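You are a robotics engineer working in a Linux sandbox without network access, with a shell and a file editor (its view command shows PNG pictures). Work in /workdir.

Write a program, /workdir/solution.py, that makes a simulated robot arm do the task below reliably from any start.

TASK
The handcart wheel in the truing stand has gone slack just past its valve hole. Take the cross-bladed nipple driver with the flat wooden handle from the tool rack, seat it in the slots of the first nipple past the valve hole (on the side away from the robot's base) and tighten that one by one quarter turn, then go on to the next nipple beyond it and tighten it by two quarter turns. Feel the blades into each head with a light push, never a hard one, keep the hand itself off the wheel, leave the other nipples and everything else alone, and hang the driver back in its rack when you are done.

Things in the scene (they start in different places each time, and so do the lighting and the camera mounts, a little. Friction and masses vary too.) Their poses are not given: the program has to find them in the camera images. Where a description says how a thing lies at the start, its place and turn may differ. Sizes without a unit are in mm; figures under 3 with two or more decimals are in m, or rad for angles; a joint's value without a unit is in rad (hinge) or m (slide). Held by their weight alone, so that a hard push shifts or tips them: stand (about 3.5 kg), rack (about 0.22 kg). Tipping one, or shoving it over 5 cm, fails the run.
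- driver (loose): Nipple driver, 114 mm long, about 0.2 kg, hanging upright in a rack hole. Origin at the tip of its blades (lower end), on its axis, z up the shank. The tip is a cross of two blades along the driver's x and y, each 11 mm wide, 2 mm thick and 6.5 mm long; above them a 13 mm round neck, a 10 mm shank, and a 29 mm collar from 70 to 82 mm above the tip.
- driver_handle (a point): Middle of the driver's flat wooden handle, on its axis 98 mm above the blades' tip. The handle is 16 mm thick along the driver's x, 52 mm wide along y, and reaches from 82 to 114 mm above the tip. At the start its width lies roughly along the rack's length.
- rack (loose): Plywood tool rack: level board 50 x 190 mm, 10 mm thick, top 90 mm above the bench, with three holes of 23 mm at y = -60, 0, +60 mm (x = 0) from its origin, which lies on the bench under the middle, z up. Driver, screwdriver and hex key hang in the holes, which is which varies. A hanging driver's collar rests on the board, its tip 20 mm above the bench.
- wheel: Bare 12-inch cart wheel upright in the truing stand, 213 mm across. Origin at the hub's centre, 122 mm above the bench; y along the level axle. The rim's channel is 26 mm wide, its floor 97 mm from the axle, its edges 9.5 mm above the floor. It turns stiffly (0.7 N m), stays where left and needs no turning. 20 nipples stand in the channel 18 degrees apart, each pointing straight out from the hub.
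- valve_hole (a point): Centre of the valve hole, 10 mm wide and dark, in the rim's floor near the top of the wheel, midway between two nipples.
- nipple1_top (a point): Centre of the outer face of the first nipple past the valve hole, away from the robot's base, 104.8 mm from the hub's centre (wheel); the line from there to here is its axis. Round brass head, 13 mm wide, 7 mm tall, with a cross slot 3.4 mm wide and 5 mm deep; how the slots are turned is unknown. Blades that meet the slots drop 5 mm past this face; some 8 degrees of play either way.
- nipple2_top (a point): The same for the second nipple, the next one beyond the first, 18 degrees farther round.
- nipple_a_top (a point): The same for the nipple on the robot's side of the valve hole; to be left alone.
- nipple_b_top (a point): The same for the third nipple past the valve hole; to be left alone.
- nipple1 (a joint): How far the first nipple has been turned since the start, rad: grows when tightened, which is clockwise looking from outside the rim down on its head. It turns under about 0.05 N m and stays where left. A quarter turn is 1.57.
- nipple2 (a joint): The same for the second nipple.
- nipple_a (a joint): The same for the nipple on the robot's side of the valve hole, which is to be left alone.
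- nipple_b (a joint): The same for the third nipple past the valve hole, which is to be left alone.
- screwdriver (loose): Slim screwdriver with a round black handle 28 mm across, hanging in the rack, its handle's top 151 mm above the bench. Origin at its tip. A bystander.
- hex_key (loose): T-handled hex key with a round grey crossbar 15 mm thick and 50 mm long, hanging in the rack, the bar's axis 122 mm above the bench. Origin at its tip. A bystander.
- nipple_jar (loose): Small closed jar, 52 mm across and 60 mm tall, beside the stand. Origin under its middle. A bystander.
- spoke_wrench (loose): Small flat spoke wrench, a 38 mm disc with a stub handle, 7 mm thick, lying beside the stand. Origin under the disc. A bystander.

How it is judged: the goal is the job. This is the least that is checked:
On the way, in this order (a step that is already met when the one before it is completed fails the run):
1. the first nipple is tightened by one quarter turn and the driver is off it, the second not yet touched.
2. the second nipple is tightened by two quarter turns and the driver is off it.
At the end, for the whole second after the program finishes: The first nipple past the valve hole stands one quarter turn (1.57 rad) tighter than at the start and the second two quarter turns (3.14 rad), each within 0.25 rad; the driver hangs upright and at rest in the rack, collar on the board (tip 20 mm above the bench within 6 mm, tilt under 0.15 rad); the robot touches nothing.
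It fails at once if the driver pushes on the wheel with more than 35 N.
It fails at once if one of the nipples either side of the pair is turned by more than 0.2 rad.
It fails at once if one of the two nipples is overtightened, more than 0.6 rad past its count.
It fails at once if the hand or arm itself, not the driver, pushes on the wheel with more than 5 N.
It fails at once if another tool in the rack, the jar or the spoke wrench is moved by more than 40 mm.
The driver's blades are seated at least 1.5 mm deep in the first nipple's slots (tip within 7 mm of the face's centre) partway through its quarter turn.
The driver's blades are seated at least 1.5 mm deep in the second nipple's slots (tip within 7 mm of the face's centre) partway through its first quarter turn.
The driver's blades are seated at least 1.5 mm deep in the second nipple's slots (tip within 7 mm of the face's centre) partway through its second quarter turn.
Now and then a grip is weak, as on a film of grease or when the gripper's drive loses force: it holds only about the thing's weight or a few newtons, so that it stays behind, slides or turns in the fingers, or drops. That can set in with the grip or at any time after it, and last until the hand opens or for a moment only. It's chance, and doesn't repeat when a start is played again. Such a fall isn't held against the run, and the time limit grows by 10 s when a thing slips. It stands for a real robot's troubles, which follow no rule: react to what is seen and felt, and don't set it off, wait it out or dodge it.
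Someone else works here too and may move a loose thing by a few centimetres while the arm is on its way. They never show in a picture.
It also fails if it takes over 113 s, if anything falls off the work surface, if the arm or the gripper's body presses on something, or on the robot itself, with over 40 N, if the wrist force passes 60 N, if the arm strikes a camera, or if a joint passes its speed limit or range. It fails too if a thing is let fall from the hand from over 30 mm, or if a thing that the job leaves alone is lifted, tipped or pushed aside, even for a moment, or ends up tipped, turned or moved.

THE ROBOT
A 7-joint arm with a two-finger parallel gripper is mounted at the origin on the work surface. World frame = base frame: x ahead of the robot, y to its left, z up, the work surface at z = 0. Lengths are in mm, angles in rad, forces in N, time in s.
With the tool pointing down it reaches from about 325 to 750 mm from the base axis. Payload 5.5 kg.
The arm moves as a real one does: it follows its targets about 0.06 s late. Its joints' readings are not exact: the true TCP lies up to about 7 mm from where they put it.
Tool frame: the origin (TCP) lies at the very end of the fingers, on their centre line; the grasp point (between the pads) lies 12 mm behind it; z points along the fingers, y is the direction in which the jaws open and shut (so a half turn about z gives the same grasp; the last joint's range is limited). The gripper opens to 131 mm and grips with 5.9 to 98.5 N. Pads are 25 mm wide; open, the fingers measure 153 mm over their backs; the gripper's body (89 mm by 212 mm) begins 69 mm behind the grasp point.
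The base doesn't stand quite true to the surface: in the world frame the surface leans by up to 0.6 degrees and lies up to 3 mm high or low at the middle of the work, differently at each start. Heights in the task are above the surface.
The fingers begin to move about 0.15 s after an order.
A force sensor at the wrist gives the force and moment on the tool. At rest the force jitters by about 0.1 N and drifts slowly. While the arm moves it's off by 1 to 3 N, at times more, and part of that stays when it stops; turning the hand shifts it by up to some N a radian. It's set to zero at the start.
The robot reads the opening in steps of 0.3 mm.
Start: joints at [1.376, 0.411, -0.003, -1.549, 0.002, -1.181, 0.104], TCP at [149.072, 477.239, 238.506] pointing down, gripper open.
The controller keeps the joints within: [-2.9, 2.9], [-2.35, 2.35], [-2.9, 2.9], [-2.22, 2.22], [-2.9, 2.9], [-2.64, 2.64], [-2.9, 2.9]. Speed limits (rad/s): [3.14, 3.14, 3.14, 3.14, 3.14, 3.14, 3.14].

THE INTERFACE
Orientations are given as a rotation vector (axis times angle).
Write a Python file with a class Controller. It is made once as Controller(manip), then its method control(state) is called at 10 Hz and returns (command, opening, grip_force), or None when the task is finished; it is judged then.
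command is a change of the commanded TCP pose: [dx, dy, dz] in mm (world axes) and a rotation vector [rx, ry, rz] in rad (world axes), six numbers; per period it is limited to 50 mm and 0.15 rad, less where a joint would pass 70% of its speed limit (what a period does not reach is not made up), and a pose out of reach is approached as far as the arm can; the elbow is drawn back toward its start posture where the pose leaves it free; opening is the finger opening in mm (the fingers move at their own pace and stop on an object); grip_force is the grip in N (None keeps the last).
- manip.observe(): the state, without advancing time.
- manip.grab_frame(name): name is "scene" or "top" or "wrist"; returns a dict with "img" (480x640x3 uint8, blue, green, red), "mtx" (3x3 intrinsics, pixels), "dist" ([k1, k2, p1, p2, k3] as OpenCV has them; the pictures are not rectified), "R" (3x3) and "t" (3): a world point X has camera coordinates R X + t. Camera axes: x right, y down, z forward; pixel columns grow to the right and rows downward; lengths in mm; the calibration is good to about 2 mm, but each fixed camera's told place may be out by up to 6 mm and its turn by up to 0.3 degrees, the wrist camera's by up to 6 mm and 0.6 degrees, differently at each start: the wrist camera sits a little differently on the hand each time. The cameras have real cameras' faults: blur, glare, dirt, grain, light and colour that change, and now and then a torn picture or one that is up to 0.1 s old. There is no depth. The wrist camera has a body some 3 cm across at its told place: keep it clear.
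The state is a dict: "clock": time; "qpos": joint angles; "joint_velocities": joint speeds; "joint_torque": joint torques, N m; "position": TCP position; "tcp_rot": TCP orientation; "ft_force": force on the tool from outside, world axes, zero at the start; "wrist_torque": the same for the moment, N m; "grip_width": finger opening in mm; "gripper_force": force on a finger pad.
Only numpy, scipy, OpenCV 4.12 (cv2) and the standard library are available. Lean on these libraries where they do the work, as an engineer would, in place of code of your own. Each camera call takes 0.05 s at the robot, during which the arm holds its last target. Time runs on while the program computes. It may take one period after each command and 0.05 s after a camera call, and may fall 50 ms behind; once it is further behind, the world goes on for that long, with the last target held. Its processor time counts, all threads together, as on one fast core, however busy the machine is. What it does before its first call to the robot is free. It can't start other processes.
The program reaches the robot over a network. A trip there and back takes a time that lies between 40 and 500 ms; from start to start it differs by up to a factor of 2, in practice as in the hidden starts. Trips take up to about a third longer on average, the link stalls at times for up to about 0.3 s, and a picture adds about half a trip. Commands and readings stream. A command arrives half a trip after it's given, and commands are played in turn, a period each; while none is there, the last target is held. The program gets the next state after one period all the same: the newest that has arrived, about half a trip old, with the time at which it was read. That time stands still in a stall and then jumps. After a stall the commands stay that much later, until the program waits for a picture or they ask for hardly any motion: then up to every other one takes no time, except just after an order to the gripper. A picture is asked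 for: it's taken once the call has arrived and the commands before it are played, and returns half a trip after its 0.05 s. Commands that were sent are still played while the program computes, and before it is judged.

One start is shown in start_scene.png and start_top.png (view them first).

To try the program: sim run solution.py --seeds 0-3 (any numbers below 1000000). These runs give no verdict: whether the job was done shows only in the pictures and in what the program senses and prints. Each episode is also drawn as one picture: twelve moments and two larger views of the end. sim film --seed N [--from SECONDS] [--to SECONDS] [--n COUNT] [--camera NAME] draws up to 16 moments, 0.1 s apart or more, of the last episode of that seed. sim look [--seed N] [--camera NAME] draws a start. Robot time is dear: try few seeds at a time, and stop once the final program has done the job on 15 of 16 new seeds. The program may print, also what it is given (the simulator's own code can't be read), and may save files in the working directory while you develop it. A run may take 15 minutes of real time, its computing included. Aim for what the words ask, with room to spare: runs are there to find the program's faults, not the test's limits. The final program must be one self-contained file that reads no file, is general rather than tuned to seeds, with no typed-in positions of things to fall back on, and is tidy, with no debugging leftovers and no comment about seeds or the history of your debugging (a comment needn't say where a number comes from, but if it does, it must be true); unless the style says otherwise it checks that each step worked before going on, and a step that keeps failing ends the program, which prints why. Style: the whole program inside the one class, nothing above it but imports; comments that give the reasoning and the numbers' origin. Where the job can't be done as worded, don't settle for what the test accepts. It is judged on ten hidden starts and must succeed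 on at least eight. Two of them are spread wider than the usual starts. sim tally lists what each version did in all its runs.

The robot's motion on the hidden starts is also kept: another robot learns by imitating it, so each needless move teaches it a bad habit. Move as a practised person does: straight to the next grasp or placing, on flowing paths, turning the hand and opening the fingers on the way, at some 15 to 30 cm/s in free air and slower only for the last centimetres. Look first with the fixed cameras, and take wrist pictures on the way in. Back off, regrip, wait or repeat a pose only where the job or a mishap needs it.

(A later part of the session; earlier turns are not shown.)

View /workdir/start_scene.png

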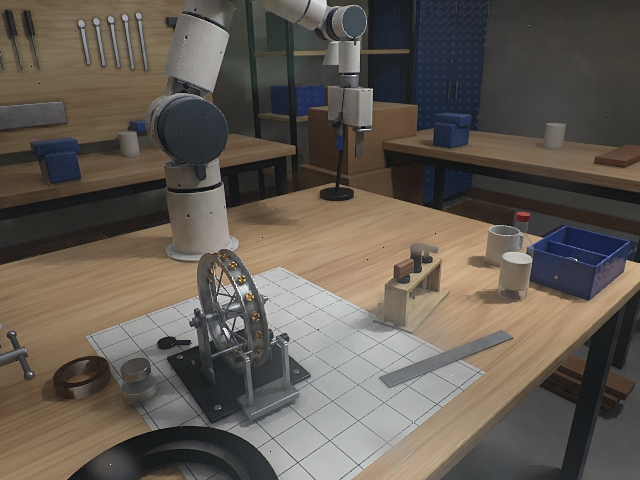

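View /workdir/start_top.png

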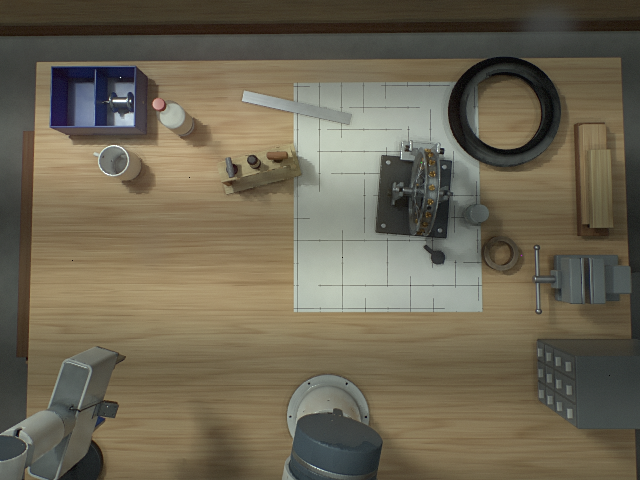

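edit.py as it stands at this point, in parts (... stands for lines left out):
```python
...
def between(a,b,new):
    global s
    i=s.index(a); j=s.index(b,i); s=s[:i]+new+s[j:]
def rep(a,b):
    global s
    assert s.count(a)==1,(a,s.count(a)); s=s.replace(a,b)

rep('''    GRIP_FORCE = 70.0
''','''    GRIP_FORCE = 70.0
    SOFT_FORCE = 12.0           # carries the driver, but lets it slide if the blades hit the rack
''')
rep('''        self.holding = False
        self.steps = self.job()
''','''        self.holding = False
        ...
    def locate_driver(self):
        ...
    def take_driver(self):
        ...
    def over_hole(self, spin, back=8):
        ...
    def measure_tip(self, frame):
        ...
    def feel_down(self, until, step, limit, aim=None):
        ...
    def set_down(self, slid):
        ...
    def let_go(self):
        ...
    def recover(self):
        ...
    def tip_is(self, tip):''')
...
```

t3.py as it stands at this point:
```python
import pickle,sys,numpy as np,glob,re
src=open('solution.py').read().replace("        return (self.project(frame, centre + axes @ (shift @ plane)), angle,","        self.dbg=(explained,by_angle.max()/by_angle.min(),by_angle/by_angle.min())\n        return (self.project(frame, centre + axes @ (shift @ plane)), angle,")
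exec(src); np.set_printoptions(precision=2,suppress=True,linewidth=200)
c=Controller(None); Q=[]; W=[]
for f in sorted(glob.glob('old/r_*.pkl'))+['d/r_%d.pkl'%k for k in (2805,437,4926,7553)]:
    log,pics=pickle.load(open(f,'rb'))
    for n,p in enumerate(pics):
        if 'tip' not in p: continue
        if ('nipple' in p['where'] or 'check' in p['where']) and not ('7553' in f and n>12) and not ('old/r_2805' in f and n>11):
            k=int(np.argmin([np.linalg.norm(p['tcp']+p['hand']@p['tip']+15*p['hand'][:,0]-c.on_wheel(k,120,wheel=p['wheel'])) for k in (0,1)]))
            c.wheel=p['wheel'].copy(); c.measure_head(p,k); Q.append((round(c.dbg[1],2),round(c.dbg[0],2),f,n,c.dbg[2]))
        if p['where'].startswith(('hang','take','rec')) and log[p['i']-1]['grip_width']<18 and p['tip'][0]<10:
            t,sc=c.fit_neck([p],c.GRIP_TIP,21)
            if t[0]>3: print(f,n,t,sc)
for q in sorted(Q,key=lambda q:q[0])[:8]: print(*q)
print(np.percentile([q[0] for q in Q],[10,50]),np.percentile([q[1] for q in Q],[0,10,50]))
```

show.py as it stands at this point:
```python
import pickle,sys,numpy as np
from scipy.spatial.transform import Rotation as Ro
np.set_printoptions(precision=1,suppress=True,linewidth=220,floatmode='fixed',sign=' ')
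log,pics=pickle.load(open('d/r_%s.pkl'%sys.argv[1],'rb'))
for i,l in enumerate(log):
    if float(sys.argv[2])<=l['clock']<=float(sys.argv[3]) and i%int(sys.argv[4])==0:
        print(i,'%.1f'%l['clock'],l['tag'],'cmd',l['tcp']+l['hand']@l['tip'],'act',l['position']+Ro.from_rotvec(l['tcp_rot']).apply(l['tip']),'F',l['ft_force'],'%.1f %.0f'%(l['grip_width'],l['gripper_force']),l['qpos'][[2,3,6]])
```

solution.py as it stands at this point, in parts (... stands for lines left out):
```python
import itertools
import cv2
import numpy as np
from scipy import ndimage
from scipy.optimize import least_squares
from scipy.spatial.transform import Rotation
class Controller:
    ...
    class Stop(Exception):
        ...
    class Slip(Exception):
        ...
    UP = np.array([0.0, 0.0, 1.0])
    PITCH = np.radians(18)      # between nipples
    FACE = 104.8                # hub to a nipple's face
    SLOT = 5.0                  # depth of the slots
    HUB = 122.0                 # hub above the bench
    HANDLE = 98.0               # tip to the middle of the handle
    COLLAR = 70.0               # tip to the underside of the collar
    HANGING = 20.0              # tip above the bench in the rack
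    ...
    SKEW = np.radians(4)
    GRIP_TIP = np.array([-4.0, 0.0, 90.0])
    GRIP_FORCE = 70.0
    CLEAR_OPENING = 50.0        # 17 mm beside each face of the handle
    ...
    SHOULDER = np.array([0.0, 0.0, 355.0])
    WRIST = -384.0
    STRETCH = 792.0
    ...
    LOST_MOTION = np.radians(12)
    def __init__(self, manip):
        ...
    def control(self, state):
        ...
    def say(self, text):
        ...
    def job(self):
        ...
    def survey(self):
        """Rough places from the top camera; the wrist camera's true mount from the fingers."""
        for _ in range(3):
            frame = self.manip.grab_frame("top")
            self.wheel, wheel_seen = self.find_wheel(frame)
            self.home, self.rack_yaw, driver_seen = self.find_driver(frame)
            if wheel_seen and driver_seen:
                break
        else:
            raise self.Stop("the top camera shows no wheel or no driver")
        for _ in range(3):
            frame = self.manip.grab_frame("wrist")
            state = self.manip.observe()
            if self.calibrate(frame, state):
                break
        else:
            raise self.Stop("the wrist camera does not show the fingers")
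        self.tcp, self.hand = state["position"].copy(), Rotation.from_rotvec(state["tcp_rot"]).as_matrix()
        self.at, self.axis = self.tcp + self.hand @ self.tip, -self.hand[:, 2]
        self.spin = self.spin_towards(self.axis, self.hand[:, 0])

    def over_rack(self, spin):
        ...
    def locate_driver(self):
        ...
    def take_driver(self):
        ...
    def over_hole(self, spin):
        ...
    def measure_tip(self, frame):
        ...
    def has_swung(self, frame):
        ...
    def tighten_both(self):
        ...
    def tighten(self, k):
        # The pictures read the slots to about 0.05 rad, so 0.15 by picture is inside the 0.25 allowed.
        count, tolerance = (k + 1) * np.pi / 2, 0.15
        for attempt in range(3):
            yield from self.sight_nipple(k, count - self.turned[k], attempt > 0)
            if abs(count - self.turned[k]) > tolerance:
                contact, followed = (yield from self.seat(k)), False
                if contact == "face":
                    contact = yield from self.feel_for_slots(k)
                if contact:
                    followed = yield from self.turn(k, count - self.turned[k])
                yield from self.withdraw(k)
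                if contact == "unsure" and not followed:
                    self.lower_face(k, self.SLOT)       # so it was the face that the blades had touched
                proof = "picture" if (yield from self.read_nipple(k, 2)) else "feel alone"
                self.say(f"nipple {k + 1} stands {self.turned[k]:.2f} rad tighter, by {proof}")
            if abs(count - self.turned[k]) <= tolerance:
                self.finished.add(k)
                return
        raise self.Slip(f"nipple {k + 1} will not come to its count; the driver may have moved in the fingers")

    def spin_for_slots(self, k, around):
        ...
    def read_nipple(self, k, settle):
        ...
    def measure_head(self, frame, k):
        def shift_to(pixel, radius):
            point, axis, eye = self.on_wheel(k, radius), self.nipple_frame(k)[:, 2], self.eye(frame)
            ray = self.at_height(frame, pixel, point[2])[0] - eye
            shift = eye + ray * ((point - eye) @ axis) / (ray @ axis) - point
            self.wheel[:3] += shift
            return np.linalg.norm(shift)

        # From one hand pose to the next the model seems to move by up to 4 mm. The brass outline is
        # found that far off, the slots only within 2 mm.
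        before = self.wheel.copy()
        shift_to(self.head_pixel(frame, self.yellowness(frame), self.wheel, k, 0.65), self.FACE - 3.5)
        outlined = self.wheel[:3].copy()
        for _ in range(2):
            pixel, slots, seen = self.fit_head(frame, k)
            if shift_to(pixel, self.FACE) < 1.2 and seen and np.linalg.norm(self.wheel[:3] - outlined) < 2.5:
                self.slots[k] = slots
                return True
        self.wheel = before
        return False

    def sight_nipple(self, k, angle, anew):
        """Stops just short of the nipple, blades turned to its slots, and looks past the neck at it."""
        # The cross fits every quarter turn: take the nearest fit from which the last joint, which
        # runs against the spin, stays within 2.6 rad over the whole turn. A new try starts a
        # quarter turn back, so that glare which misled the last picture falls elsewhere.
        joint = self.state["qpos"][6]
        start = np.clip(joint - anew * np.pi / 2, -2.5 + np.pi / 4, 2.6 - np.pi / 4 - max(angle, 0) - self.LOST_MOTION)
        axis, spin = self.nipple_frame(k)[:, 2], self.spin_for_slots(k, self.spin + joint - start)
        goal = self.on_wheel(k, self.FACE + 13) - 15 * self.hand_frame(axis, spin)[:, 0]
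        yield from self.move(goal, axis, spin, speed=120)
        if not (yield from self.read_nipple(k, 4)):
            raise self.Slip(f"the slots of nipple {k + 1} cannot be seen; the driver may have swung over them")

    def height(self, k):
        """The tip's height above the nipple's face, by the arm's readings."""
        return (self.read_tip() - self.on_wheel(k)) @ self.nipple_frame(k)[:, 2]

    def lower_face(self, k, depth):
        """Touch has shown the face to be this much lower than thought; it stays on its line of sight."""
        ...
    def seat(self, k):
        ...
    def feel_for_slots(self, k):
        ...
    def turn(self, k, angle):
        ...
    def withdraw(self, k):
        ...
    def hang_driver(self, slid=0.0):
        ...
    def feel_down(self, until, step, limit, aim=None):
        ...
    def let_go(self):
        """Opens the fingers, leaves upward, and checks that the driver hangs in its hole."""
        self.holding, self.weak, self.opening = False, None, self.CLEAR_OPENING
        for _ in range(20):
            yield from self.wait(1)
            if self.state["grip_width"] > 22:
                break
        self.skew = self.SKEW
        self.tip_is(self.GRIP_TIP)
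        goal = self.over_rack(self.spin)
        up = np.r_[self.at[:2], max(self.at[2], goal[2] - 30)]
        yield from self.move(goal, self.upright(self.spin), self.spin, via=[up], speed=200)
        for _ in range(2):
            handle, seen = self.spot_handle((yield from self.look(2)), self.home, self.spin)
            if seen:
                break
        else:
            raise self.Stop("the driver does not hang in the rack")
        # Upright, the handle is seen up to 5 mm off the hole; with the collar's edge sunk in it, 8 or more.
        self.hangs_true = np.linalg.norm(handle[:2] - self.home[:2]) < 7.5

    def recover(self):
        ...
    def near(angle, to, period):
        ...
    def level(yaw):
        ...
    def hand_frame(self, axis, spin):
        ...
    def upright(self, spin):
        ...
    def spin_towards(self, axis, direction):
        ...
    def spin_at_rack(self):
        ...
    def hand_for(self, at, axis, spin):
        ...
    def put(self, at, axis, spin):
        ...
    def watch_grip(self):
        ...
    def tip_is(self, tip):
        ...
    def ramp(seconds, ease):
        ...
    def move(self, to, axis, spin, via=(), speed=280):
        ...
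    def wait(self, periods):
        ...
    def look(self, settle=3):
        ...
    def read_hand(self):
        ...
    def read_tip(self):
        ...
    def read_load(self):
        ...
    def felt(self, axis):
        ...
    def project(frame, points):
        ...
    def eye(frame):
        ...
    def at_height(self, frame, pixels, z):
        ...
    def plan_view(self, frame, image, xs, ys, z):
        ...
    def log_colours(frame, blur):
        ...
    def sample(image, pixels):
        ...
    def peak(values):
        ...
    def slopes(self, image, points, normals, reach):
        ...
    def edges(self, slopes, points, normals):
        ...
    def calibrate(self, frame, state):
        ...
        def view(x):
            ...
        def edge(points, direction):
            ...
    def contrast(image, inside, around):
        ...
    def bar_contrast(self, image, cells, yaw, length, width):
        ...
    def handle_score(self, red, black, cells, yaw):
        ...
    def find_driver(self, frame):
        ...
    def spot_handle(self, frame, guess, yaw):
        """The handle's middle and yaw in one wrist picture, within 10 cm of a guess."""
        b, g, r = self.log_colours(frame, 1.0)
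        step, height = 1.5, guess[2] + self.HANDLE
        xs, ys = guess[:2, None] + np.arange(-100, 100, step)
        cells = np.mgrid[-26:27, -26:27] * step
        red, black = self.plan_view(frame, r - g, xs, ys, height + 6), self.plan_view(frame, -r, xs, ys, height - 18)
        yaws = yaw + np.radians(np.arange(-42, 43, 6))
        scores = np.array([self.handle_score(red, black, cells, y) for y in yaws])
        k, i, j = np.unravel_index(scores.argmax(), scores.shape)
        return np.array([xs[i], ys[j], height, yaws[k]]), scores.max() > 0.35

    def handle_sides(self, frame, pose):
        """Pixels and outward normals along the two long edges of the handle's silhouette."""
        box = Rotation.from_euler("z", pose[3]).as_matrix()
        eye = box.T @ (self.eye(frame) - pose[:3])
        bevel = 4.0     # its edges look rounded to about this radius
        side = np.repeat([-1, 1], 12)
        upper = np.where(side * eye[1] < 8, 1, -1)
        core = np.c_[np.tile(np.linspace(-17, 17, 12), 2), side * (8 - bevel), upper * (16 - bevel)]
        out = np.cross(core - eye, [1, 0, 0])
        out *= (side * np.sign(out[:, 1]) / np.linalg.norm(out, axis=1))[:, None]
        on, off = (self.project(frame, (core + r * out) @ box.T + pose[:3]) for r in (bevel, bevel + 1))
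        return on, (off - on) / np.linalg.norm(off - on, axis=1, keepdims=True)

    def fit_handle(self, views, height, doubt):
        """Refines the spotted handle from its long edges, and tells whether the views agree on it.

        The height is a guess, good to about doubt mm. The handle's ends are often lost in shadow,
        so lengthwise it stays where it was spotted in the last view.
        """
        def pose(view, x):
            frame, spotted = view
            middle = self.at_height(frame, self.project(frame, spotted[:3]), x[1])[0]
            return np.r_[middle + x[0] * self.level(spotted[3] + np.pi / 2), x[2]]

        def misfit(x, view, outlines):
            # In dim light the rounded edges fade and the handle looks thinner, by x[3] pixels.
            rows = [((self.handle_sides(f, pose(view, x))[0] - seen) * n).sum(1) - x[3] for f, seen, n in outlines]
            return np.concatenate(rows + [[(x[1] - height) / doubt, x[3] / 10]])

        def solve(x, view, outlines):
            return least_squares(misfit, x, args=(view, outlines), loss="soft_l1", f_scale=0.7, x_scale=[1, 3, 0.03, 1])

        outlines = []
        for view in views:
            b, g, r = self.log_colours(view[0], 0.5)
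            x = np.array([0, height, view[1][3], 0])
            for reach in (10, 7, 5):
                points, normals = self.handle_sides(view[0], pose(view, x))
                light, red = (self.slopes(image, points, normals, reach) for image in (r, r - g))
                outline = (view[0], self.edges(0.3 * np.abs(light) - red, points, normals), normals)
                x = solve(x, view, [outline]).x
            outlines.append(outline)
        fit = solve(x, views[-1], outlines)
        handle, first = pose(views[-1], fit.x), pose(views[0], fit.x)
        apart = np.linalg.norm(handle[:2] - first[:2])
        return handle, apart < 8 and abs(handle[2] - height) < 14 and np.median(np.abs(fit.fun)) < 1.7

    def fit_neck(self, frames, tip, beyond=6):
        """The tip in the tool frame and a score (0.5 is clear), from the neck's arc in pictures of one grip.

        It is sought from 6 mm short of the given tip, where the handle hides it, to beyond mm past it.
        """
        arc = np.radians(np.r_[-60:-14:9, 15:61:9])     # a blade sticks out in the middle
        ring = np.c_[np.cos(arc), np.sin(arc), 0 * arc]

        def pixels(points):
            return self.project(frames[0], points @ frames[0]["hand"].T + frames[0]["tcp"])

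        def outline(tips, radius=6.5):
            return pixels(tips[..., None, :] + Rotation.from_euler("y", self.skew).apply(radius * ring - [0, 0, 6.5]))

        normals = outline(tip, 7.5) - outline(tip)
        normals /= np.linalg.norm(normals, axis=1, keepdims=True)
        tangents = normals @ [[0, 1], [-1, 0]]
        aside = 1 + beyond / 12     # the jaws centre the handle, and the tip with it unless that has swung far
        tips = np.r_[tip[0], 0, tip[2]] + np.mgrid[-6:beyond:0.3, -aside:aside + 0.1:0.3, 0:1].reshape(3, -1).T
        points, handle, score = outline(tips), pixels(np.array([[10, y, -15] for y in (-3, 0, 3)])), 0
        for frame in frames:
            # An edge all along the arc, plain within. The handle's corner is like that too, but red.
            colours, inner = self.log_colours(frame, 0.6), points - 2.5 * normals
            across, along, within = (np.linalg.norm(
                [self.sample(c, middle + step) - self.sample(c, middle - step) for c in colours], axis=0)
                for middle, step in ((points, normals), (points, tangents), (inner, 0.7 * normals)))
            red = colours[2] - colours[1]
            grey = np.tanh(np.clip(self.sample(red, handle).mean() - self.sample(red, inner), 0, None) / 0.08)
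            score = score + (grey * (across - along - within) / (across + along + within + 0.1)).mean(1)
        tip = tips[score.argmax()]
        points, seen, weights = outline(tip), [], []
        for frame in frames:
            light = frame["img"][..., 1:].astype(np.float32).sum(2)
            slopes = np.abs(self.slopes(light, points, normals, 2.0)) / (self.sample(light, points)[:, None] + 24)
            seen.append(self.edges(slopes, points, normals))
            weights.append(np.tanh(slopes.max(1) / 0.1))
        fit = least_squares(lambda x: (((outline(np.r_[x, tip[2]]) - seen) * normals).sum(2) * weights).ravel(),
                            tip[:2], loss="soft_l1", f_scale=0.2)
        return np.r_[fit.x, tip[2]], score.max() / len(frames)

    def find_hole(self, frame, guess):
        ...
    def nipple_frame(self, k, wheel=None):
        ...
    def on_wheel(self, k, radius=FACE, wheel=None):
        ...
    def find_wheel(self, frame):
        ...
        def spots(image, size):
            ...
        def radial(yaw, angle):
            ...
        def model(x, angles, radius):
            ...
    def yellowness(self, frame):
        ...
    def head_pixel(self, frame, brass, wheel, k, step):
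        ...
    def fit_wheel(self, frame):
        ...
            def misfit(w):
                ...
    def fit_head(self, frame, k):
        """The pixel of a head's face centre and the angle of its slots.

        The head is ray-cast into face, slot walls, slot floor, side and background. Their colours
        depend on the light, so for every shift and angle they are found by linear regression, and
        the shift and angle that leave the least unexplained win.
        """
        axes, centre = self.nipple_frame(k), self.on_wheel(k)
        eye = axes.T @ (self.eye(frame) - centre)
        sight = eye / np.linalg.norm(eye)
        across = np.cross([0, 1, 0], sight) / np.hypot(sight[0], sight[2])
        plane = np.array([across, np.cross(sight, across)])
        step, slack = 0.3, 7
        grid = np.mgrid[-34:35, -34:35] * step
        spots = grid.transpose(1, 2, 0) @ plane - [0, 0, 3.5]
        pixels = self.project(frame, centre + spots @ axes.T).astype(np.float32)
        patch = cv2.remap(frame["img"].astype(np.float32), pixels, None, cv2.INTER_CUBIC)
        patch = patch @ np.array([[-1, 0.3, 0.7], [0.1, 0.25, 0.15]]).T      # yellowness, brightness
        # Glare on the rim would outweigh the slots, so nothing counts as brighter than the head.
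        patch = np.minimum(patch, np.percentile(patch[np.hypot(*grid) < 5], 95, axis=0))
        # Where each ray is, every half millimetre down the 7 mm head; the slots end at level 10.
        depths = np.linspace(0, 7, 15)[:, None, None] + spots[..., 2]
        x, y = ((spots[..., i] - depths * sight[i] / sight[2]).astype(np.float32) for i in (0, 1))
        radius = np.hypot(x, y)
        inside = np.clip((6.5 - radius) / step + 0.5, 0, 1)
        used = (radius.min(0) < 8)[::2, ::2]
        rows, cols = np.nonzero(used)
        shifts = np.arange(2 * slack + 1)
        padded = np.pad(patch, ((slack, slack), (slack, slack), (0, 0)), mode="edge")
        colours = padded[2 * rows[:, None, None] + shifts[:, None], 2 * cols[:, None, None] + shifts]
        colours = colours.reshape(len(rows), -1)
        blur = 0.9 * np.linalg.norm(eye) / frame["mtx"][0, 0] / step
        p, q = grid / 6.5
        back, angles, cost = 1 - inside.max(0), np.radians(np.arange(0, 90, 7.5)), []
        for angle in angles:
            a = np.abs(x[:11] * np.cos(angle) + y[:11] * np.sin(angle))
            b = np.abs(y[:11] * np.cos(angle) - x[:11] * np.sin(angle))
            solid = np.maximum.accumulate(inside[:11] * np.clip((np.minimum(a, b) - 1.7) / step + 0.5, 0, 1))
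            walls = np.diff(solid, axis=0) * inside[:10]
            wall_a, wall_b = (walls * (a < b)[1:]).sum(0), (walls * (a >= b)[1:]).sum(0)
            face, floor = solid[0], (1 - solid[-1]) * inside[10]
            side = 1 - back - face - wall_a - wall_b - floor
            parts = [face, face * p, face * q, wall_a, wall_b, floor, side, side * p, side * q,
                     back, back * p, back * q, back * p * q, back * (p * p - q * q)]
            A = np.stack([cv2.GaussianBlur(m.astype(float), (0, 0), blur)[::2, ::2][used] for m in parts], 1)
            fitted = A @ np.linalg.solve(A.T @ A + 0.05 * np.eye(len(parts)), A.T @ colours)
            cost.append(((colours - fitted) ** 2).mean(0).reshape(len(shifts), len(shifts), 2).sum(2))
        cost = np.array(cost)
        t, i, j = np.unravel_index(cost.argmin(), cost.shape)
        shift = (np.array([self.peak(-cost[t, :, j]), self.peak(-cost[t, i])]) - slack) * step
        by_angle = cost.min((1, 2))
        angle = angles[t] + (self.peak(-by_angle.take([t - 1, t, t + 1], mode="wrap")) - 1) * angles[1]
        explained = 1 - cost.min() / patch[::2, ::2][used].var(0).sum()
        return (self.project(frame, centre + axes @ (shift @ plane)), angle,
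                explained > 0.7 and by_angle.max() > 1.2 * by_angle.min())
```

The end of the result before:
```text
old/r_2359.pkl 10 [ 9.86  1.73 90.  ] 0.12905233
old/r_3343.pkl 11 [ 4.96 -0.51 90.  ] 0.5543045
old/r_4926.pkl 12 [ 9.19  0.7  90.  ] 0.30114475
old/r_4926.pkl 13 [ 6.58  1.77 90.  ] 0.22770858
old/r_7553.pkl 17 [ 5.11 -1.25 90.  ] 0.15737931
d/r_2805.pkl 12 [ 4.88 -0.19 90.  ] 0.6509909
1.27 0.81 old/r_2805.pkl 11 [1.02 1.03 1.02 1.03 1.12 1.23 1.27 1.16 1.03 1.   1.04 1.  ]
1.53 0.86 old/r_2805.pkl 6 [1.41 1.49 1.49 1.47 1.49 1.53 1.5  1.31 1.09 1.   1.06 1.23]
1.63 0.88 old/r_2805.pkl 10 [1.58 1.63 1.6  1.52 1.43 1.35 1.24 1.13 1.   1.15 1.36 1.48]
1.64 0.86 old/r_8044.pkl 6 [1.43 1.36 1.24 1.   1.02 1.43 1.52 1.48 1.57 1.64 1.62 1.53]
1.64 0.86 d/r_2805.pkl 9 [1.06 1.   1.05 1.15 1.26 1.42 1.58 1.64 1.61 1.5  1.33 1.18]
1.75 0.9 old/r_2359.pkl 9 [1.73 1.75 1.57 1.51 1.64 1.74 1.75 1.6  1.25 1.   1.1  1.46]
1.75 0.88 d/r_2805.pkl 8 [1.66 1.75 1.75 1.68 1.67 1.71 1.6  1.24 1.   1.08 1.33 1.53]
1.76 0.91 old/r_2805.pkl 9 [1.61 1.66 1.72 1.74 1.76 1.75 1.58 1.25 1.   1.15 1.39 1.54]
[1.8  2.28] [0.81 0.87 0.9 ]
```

```bash
cd /workdir && cat > edit9.py <<'E'
exec(open('edit.py').read().split("rep('''    GRIP_FORCE")[0])
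rep("aside = 1 + beyond / 12     #","aside = 0.3 + beyond / 5    #")
rep('''        return (self.project(frame, centre + axes @ (shift @ plane)), angle,
                explained > 0.7 and by_angle.max() > 1.2 * by_angle.min())''','''        # Slots that really show fit a quarter worse or more when turned by 15 degrees; glare does not.
        sharp = by_angle.take([t - 2, t + 2], mode="wrap").mean() > 1.19 * by_angle[t]
        return self.project(frame, centre + axes @ (shift @ plane)), angle, explained > 0.7 and sharp''')
rep('''            yield from self.sight_nipple(k, count - self.turned[k], attempt > 0)
''','''            if not (yield from self.sight_nipple(k, count - self.turned[k], attempt > 0)):
                self.say(f"the slots of nipple {k + 1} do not show")
                continue
''')
between('''        if not (yield from self.read_nipple(k, 4)):''','    def height(','''        return (yield from self.read_nipple(k, 4))

''')
rep('''        for _ in range(3):
            frame = yield from self.look(settle)''','''        for _ in range(2):
            frame = yield from self.look(settle)''')
open('solution.py','w').write(s)
E
python3 edit9.py; sed -i 's/self.dbg=(explained,by_angle.max()\/by_angle.min()/self.dbg=(explained,by_angle.take([t - 2, t + 2], mode=\\"wrap\\").mean()\/by_angle[t]/; s/        return (self.project(frame, centre + axes @ (shift @ plane)), angle,/        return self.project(frame, centre + axes @ (shift @ plane)), angle,/g' t3.py; python3 t3.py; python3 mkdev.py;  sim run dev.py --seeds 19-19 | grep -v drawn; sim run dev.py --seeds 21-25 | grep -v drawn
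```

```text
old/r_2359.pkl 10 [ 9.67  1.34 90.  ] 0.13019712
old/r_3343.pkl 11 [ 4.93 -0.53 90.  ] 0.5546312
old/r_4926.pkl 12 [ 9.22  0.65 90.  ] 0.30292645
old/r_4926.pkl 13 [ 6.59  1.8  90.  ] 0.22893913
old/r_7553.pkl 17 [13.12 -4.5  90.  ] 0.54968965
d/r_2805.pkl 12 [ 4.88 -0.19 90.  ] 0.6525267
1.08 0.81 old/r_2805.pkl 11 [1.02 1.04 1.02 1.03 1.12 1.23 1.26 1.16 1.04 1.   1.04 1.01]
1.15 0.86 d/r_2805.pkl 9 [1.06 1.   1.04 1.13 1.23 1.4  1.54 1.57 1.51 1.42 1.29 1.17]
1.27 0.86 old/r_2805.pkl 6 [1.41 1.49 1.49 1.47 1.49 1.53 1.5  1.31 1.09 1.   1.06 1.23]
1.3 0.88 old/r_2805.pkl 10 [1.58 1.63 1.6  1.52 1.43 1.35 1.24 1.13 1.   1.15 1.36 1.48]
1.4 0.86 old/r_8044.pkl 6 [1.43 1.36 1.24 1.   1.02 1.43 1.52 1.48 1.57 1.64 1.62 1.53]
1.4 0.91 d/r_437.pkl 9 [1.6  1.53 1.37 1.16 1.   1.1  1.42 1.71 1.88 1.87 1.76 1.67]
1.46 0.88 d/r_2805.pkl 8 [1.66 1.75 1.75 1.68 1.67 1.71 1.6  1.24 1.   1.08 1.33 1.53]
1.48 0.9 d/r_437.pkl 8 [1.75 1.8  1.68 1.32 1.   1.01 1.28 1.62 1.72 1.75 1.67 1.66]
[1.49 1.77] [0.81 0.87 0.9 ]
seed 19: ran (51.51 s, 1.31 s of it while the program computed)
  peaks (forces smoothed over 0.04 s; joint_speed as a share of its limit): {'wrist_N': 14.34, 'joint_speed': 0.44}
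  printed:
    key 7553
      8.1 s  holding the driver
     18.0 s  nipple 1: touch at -2.3 mm, floor
     22.1 s  nipple 1 stands 1.54 rad tighter, by picture
     32.8 s  nipple 2: touch at -5.6 mm, unsure
     39.1 s  nipple 2 stands 3.14 rad tighter, by picture
     49.6 s  done
1 run
seed 21: ran (53.94 s, 1.39 s of it while the program computed)
  peaks (forces smoothed over 0.04 s; joint_speed as a share of its limit): {'wrist_N': 8.79, 'joint_speed': 0.37}
  printed:
    key 2805
      8.3 s  holding the driver
     19.1 s  nipple 1: touch at -3.4 mm, floor
     23.2 s  nipple 1 stands 1.56 rad tighter, by picture
     31.1 s  nipple 2: touch at -0.0 mm, face
     33.6 s  nipple 2: the blades have dropped in
     40.0 s  nipple 2 stands 3.16 rad tighter, by picture
     52.1 s  done
seed 22: ran (53.82 s, 1.34 s of it while the program computed)
  peaks (forces smoothed over 0.04 s; joint_speed as a share of its limit): {'wrist_N': 17.24, 'joint_speed': 0.49}
  printed:
    key 6391
      8.4 s  holding the driver
     19.7 s  nipple 1: touch at -3.6 mm, floor
     23.8 s  nipple 1 stands 1.57 rad tighter, by picture
     32.6 s  nipple 2: touch at -3.8 mm, unsure
     38.9 s  nipple 2 stands 3.15 rad tighter, by picture
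     51.7 s  done
seed 23: ran (52.72 s, 1.37 s of it while the program computed)
  peaks (forces smoothed over 0.04 s; joint_speed as a share of its limit): {'wrist_N': 11.96, 'joint_speed': 0.44}
  printed:
    key 6842
      7.9 s  holding the driver
     14.4 s  nipple 1: touch at 4.6 mm, face
     17.1 s  nipple 1: the blades have dropped in
     21.1 s  nipple 1 stands 1.58 rad tighter, by picture
     32.8 s  nipple 2: touch at -5.1 mm, floor
     39.1 s  nipple 2 stands 3.12 rad tighter, by picture
     50.9 s  done
seed 24: ran (12.15 s, 1.12 s of it while the program computed)
  peaks (forces smoothed over 0.04 s; joint_speed as a share of its limit): {'wrist_N': 2.06, 'joint_speed': 0.42}
  printed:
    key 9813
    Stopped: the wrist camera cannot place the driver's handle
seed 25: ran (49.53 s, 1.41 s of it while the program computed)
  peaks (forces smoothed over 0.04 s; joint_speed as a share of its limit): {'wrist_N': 12.39, 'joint_speed': 0.4}
  printed:
    key 7590
      8.8 s  holding the driver
     17.6 s  nipple 1: touch at -1.1 mm, floor
     21.7 s  nipple 1 stands 1.56 rad tighter, by picture
     31.8 s  nipple 2: touch at -5.0 mm, floor
     38.0 s  nipple 2 stands 3.11 rad tighter, by picture
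     47.8 s  done
5 run
```

```bash
cd /workdir && cat > t4.py <<'E'
import pickle,sys,numpy as np,cv2
src=open('solution.py').read().replace("        return handle, apart < 8","        print('   fit',handle,fit.x,'res %.1f apart %.1f'%(np.median(np.abs(fit.fun)),apart))\n        return handle, apart < 8").replace("        return np.array([xs[i], ys[j], height, yaws[k]])","        print('score %.2f'%scores.max())\n        return np.array([xs[i], ys[j], height, yaws[k]])")
exec(src); np.set_printoptions(precision=2,suppress=True,linewidth=200)
c=Controller(None)
log,pics=pickle.load(open('d/r_%s.pkl'%sys.argv[1],'rb'))
print(c.find_driver(pics[0])); views=[]; ims=[pics[0]['img']]
for p in pics[2:7]:
    h,ok=c.spot_handle(p,p['home'],log[p['i']-1]['spin']); print(p['home'],h,ok); views=views[-1:]+[(p,h)]
    im=p['img'].copy()
    if len(views)==2: h,_=c.fit_handle(views,118,10)
    for u in c.handle_sides(p,h)[0]: cv2.circle(im,(int(u[0]),int(u[1])),1,(0,255,0),-1)
    ims.append(im)
cv2.imwrite('z2.png',np.vstack([np.hstack(ims[:3]),np.hstack(ims[3:6])]))
E
python3 t4.py 9813
```

View /workdir/z2.png

```text
(array([480. , 342.5,  20. ]), np.float64(1.2217304763960306), np.True_)
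score 0.97
[480.  342.5  20. ] [423.5  304.   118.     1.22] True
score 0.90
[423.5 304.   20. ] [451.   243.   118.     1.95] True
   fit [ 466.64  118.22 -133.64    1.78] [   2.63 -133.64    1.78   -3.78] res 11.7 apart 67.3
score 0.97
[451. 243.  20.] [480.   231.5  118.     2.69] True
   fit [454.54 247.49 175.67   2.54] [  2.12 175.67   2.54   4.19] res 5.3 apart 25.0
score 0.98
[480.  231.5  20. ] [546.5  263.5  118.     3.42] True
   fit [469.02 254.18 268.5    3.38] [  0.5  268.5    3.38  22.75] res 5.3 apart 58.3
score 0.98
[546.5 263.5  20. ] [616.   318.   118.     4.15] True
   fit [588.29 282.99 204.05   4.2 ] [  1.85 204.05   4.2    9.71] res 5.7 apart 89.6
```

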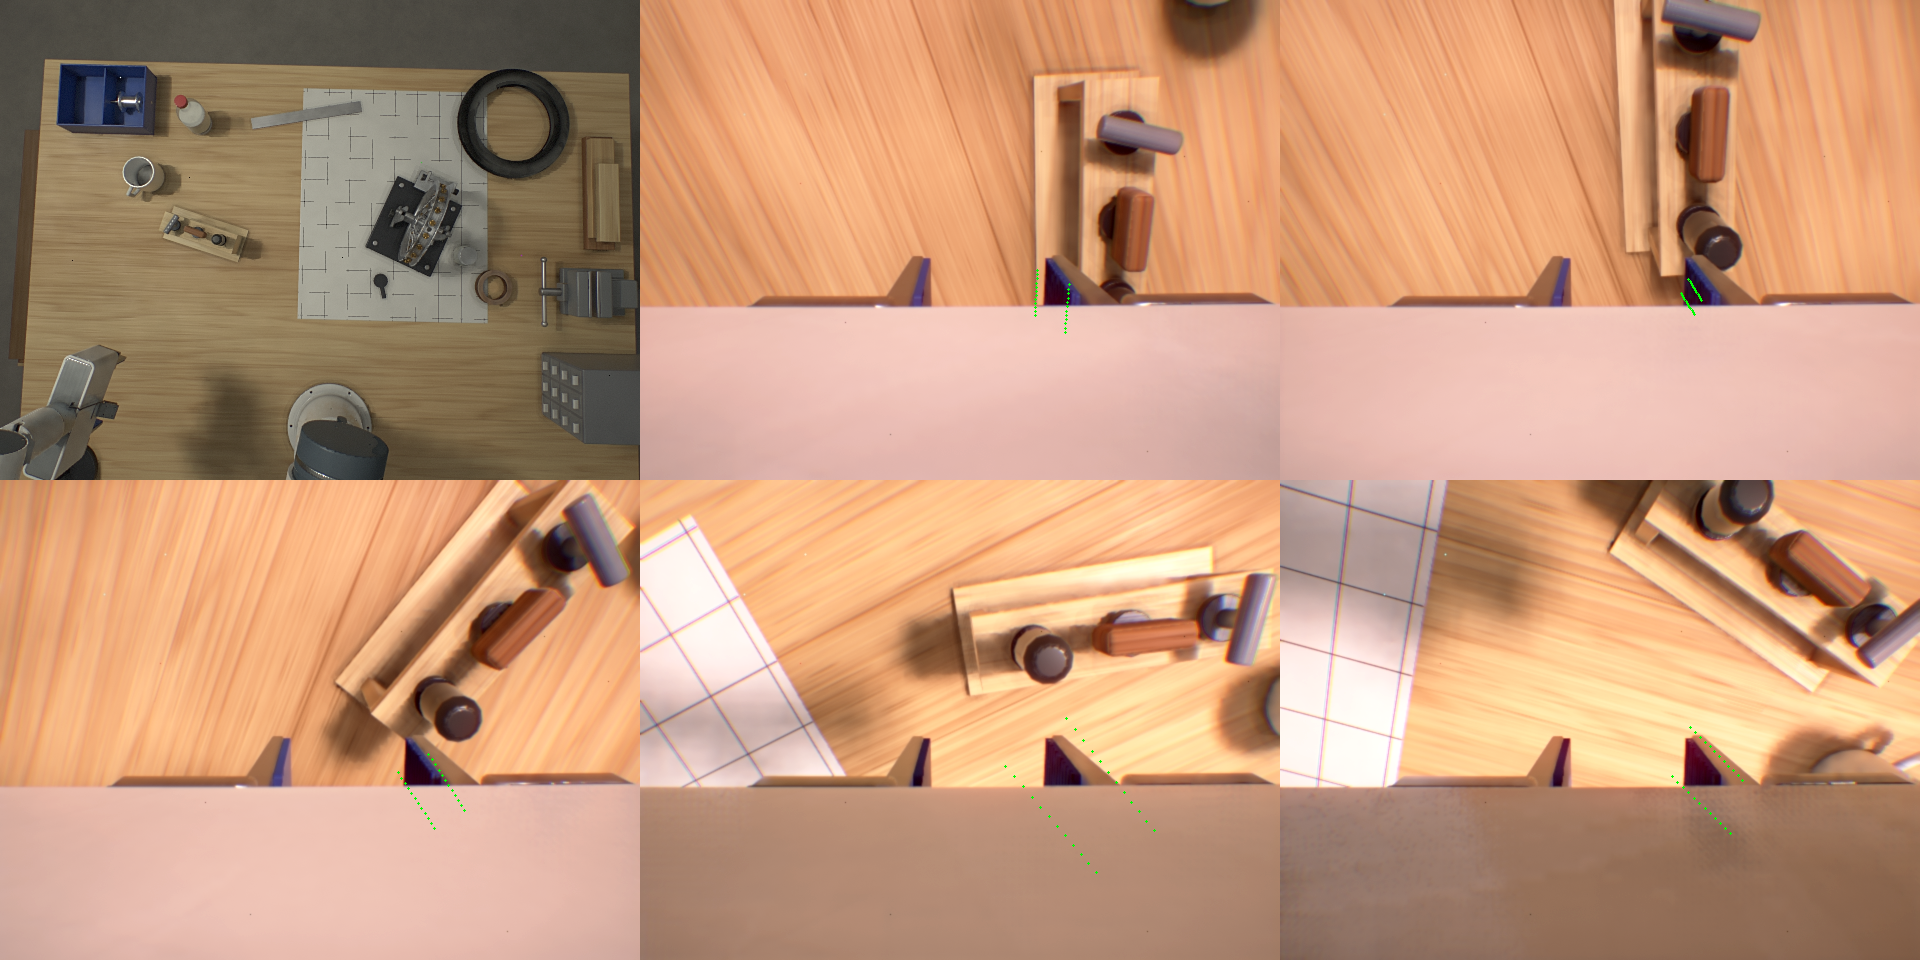

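```bash
cd /workdir && cat > edit10.py <<'E'
exec(open('edit.py').read().split("rep('''    GRIP_FORCE")[0])
between('''        red, black = self.plan_view(frame, r - g, xs''','    def handle_sides','''        red = self.plan_view(frame, r - np.maximum(g, b), xs, ys, height + 6)
        black = self.plan_view(frame, -r, xs, ys, height - 18)
        # In warm light a finger and its dark pad look much like handle and collar.
        free = np.ones_like(r)
        for side in (-1, 1):
            finger = np.array([[11, 0, 0], [11, 0, -40], [11, 30, -40]]) * [1, side, 1]
            finger = finger + [0, side * self.CLEAR_OPENING / 2, 0]
            pixels = self.project(frame, finger @ frame["hand"].T + frame["tcp"]).astype(np.int32)
            cv2.fillPoly(free, [pixels], 0)
            cv2.polylines(free, [pixels], True, 0, 24)
        # It may have been moved by a few centimetres, but the nearer of two likely places wins.
        likely = self.plan_view(frame, free, xs, ys, height) / (1 + np.hypot(xs[:, None] - guess[0], ys - guess[1]) / 150)
        yaws = yaw + np.radians(np.arange(-42, 43, 6))
        scores = np.array([self.handle_score(red, black, cells, y) for y in yaws])
        k, i, j = np.unravel_index((scores * likely).argmax(), scores.shape)
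        self.dbg = free
        return np.array([xs[i], ys[j], height, yaws[k]]), scores[k, i, j] > 0.35

''')
open('solution.py','w').write(s)
E
cp solution.py nk.py; python3 edit10.py; cat > t5.py <<'E'
import pickle,sys,numpy as np,glob,cv2
from solution import Controller as C
from nk import Controller as O
np.set_printoptions(precision=2,suppress=True,linewidth=220)
c=C(None); o=O(None); rng=np.random.default_rng(1)
for f in sorted(glob.glob('d/r_*.pkl')):
    log,pics=pickle.load(open(f,'rb')); out=''
    for p in pics:
        if 'tip' in p and log[p['i']-1]['grip_width']>30:
            spin=log[p['i']-1]['spin']; a,ok=c.spot_handle(p,p['home'],spin); b,_=o.spot_handle(p,p['home'],spin)
            a2,ok2=c.spot_handle(p,p['home']+np.r_[rng.uniform(-35,35,2),0],spin)
            out+=' %s%.1f/%.1f'%('' if ok and ok2 else 'NO',np.linalg.norm(a[:2]-b[:2]),np.linalg.norm(a[:2]-a2[:2]))
            if '9813' in f: cv2.imwrite('z2.png',(p['img']*(.5+.5*c.dbg[...,None])).astype(np.uint8)); break
    print(f,out)
E
python3 t5.py
```

View /workdir/z2.png

```text
d/r_100.pkl  2.1/2.7 1.5/0.6 0.0/1.3
d/r_2359.pkl  0.0/1.9 0.0/1.0 0.0/1.3
d/r_2550.pkl  1.5/1.6 0.0/0.4 1.5/0.8
d/r_2641.pkl  0.0/1.3 1.5/3.5 1.5/2.2
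d/r_2805.pkl  3.0/2.4 3.0/6.6 0.0/2.9
d/r_3343.pkl  0.0/1.4 2.1/0.4 0.0/0.8
d/r_3971.pkl  0.0/11.2 1.5/3.6 2.1/38.8
d/r_408.pkl  1.5/3.3 0.0/1.5 2.1/0.8
d/r_437.pkl  0.0/1.5 0.0/2.2 0.0/3.8
d/r_4926.pkl  0.0/1.0 0.0/1.6 2.1/3.1
d/r_543.pkl  54.2/58.6 0.0/0.5 4.7/3.1 4.7/0.9 0.0/0.6
d/r_6168.pkl  2.1/1.1 1.5/1.1 1.5/3.7
d/r_6391.pkl  3.0/7.0 1.5/5.6 1.5/2.9
d/r_6842.pkl  0.0/1.0 0.0/0.9 2.1/1.9
d/r_6844.pkl  0.0/0.9 1.5/3.0 1.5/3.1
d/r_7553.pkl  0.0/0.5 0.0/1.0 0.0/3.9
d/r_7590.pkl  1.5/1.8 0.0/0.3 3.4/1.2
d/r_8044.pkl  4.7/6.4 0.0/1.7 1.5/3.5
d/r_9442.pkl  0.0/0.6 1.5/5.1 3.4/4.8
d/r_9813.pkl  68.5/1.1
```

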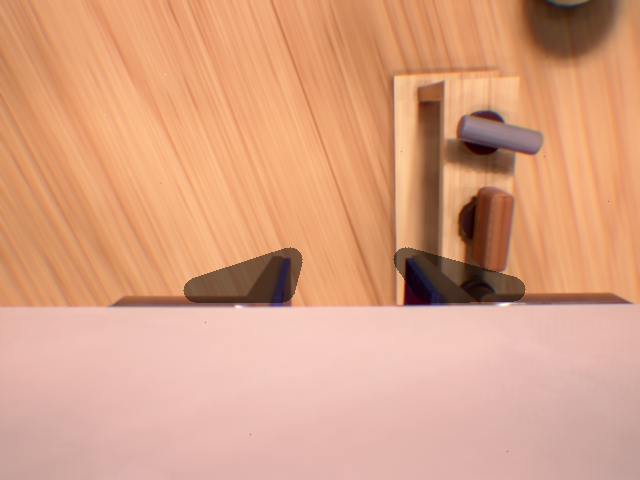

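```bash
cd /workdir && cat > edit11.py <<'E'
exec(open('edit.py').read().split("rep('''    GRIP_FORCE")[0])
between('''        # In warm light a finger''','    def handle_sides','''        # In warm light a finger and its dark pad look much like handle and collar, so they are masked.
        free = np.ones_like(r)
        finger = np.array([[11, -5, 6], [11, 12, 6], [11, 22, -55], [11, -5, -55]]) + [0, self.CLEAR_OPENING / 2, 0]
        for side in (-1, 1):
            outline = self.project(frame, (finger * [1, side, 1]) @ frame["hand"].T + frame["tcp"])
            cv2.fillPoly(free, [outline.astype(np.int32)], 0)
        free = self.plan_view(frame, cv2.erode(free, np.ones((13, 13))), xs, ys, height)
        yaws = yaw + np.radians(np.arange(-42, 43, 6))
        scores = free * [self.handle_score(red, black, cells, y) for y in yaws]
        k, i, j = np.unravel_index(scores.argmax(), scores.shape)
        return np.array([xs[i], ys[j], height, yaws[k]]), scores.max() > 0.35

''')
open('solution.py','w').write(s)
E
python3 edit11.py; sed -i "s/if '9813' in f: .*/if '9813' in f: print(a); break/" t5.py; python3 t5.py
```

```text
d/r_100.pkl  2.1/2.7 1.5/68.5 1.5/1.5
d/r_2359.pkl  0.0/0.6 0.0/1.8 0.0/0.4
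d/r_2550.pkl  0.0/0.7 0.0/0.4 0.0/0.8
d/r_2641.pkl  0.0/0.3 0.0/0.6 0.0/0.8
d/r_2805.pkl  0.0/1.0 0.0/0.9 0.0/0.3
d/r_3343.pkl  0.0/1.4 0.0/0.4 0.0/0.8
d/r_3971.pkl  1.5/1.3 0.0/0.9 40.0/1.0
d/r_408.pkl  0.0/1.6 0.0/0.9 0.0/0.8
d/r_437.pkl  0.0/1.5 0.0/0.9 0.0/0.6
d/r_4926.pkl  0.0/155.4 0.0/1.9 0.0/1.0
d/r_543.pkl  52.7/0.8 0.0/0.5 5.4/0.6 0.0/0.9 0.0/0.6
d/r_6168.pkl  0.0/0.5 0.0/0.9 0.0/69.6
d/r_6391.pkl  0.0/0.7 0.0/0.4 0.0/1.8
d/r_6842.pkl  0.0/1.1 110.0/110.5 107.3/107.7
d/r_6844.pkl  0.0/0.9 0.0/0.1 0.0/0.3
d/r_7553.pkl  0.0/0.5 0.0/1.0 0.0/1.1
d/r_7590.pkl  0.0/0.4 0.0/0.3 0.0/0.9
d/r_8044.pkl  0.0/0.3 0.0/0.2 0.0/0.5
d/r_9442.pkl  0.0/1.2 0.0/2.3 0.0/0.6
[483.5  337.   118.     1.85]
d/r_9813.pkl  68.5/1.1
```

```bash
cd /workdir && sed -i 's/r - np.maximum(g, b), xs/r - g, xs/' solution.py && cat > t5.py <<'E'
import pickle,sys,numpy as np,glob,cv2
src=open('solution.py').read().replace("        k, i, j = np.unravel_index(scores.argmax(), scores.shape)\n        return np.array([xs[i], ys[j], height","        self.dbg=scores.max(0),xs,ys\n        k, i, j = np.unravel_index(scores.argmax(), scores.shape)\n        return np.array([xs[i], ys[j], height")
exec(src)
np.set_printoptions(precision=2,suppress=True,linewidth=220)
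c=Controller(None); rng=np.random.default_rng(1); R=[]
for f in sorted(glob.glob('d/r_*.pkl')):
    log,pics=pickle.load(open(f,'rb')); out=''
    true=[p for p in pics if 'tip' in p][-1]['home'] if '9813' not in f else np.array([483,337,20])
    for n,p in enumerate(pics):
        if 'tip' in p and log[p['i']-1]['grip_width']>30 and not ('9813' in f and n>3):
            spin=log[p['i']-1]['spin']; good=9;bad=(0,0)
            for d in ([0,0],[30,30],[-30,30],[30,-30],[-30,-30]):
                c.spot_handle(p,np.r_[true[:2]+d,p['home'][2]],spin); S,xs,ys=c.dbg; near=np.hypot(xs[:,None]-true[0],ys-true[1])<22
                i,j=np.unravel_index((S*~near).argmax(),S.shape); good=min(good,(S*near).max()); bad=max(bad,(S[i,j],*c.project(p,[xs[i],ys[j],118]).astype(int)))
            R.append((good-bad[0],good,bad,f,n))
for r in sorted(R)[:12]: print('%.2f %.2f %.2f'%(r[0],r[1],r[2][0]),np.array(r[2][1:]),r[3:])
print(min(r[1] for r in R),len(R))
E
python3 t5.py
```

```text
-0.15 0.81 0.96 [409 302] ('d/r_9813.pkl', 2)
-0.11 0.85 0.96 [409 303] ('d/r_9813.pkl', 3)
-0.05 0.79 0.84 [366 -11] ('d/r_543.pkl', 13)
-0.05 0.93 0.98 [416 335] ('d/r_2641.pkl', 11)
-0.04 0.90 0.94 [429 328] ('d/r_6842.pkl', 3)
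-0.03 0.74 0.77 [415 358] ('d/r_3343.pkl', 2)
0.05 0.72 0.67 [376 300] ('d/r_3971.pkl', 11)
0.07 0.93 0.86 [408 324] ('d/r_6168.pkl', 11)
0.12 0.92 0.80 [416 316] ('d/r_6842.pkl', 11)
0.15 0.84 0.69 [487  23] ('d/r_7590.pkl', 2)
0.16 0.92 0.76 [318 241] ('d/r_3971.pkl', 3)
0.18 0.90 0.73 [433  97] ('d/r_7590.pkl', 11)
0.6835893 61
```

```bash
cd /workdir && cat > edit12.py <<'E'
exec(open('edit.py').read().split("rep('''    GRIP_FORCE")[0])
between('''        # In warm light a finger''','''        yaws = yaw + np.radians(np.arange(-42''','''        # In warm light a finger and its dark pad look much like handle and collar. So the fingers
        # are masked, with the gripper's body behind them and the picture's border.
        free = np.pad(np.ones_like(r[10:-10, 10:-10]), 10)
        finger = np.array([[11, -5, 6], [11, 12, 6], [11, 22, -30], [11, -5, -30]]) + [0, self.CLEAR_OPENING / 2, 0]
        for side in (-1, 1):
            outline = self.project(frame, (finger * [1, side, 1]) @ frame["hand"].T + frame["tcp"]).astype(np.int32)
            cv2.fillPoly(free, [outline], 0)
            free[outline[:, 1].max():] = 0
        free = self.plan_view(frame, cv2.erode(free, np.ones((13, 13))), xs, ys, height)
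''')
rep('''        return np.array([xs[i], ys[j], height, yaws[k]]), scores.max() > 0.35''','''        return np.array([xs[i], ys[j], height, yaws[k]]), scores.max() > 0.45''')
rep('''        scores = free * [self.handle_score(red, black, cells, y) for y in yaws]
''','''        # It may have been moved by a few centimetres; farther off it has to be much clearer.
        free *= np.where(np.hypot(xs[:, None] - guess[0], ys - guess[1]) < 55, 1, 0.7)
        scores = free * [self.handle_score(red, black, cells, y) for y in yaws]
''')
open('solution.py','w').write(s)
E
python3 edit12.py; python3 t5.py; python3 - <<'E'
import pickle,numpy as np
from solution import Controller as C
c=C(None); log,pics=pickle.load(open('/workdir/d/r_9813.pkl','rb')); p=pics[2]
print(c.project(p,np.array([[11,25,6],[11,25,-30]])@p['hand'].T+p['tcp']))
E
```

```text
0.09 0.72 0.62 [375 293] ('d/r_3971.pkl', 11)
0.15 0.85 0.71 [395  36] ('d/r_9813.pkl', 3)
0.16 0.92 0.76 [318 241] ('d/r_3971.pkl', 3)
0.18 0.96 0.77 [459 226] ('d/r_6391.pkl', 2)
0.22 0.74 0.52 [461 254] ('d/r_100.pkl', 2)
0.28 0.91 0.63 [521 145] ('d/r_2805.pkl', 2)
0.29 0.95 0.66 [447 232] ('d/r_3971.pkl', 2)
0.31 0.96 0.66 [342 263] ('d/r_2805.pkl', 3)
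0.31 0.79 0.48 [346 182] ('d/r_543.pkl', 13)
0.32 0.74 0.42 [465 213] ('d/r_543.pkl', 2)
0.32 0.96 0.64 [345 269] ('d/r_2805.pkl', 11)
0.33 0.84 0.51 [470 206] ('d/r_7553.pkl', 2)
0.6835893 61
[[403.09683379 255.83182966]
 [421.39717208 281.04805692]]
```

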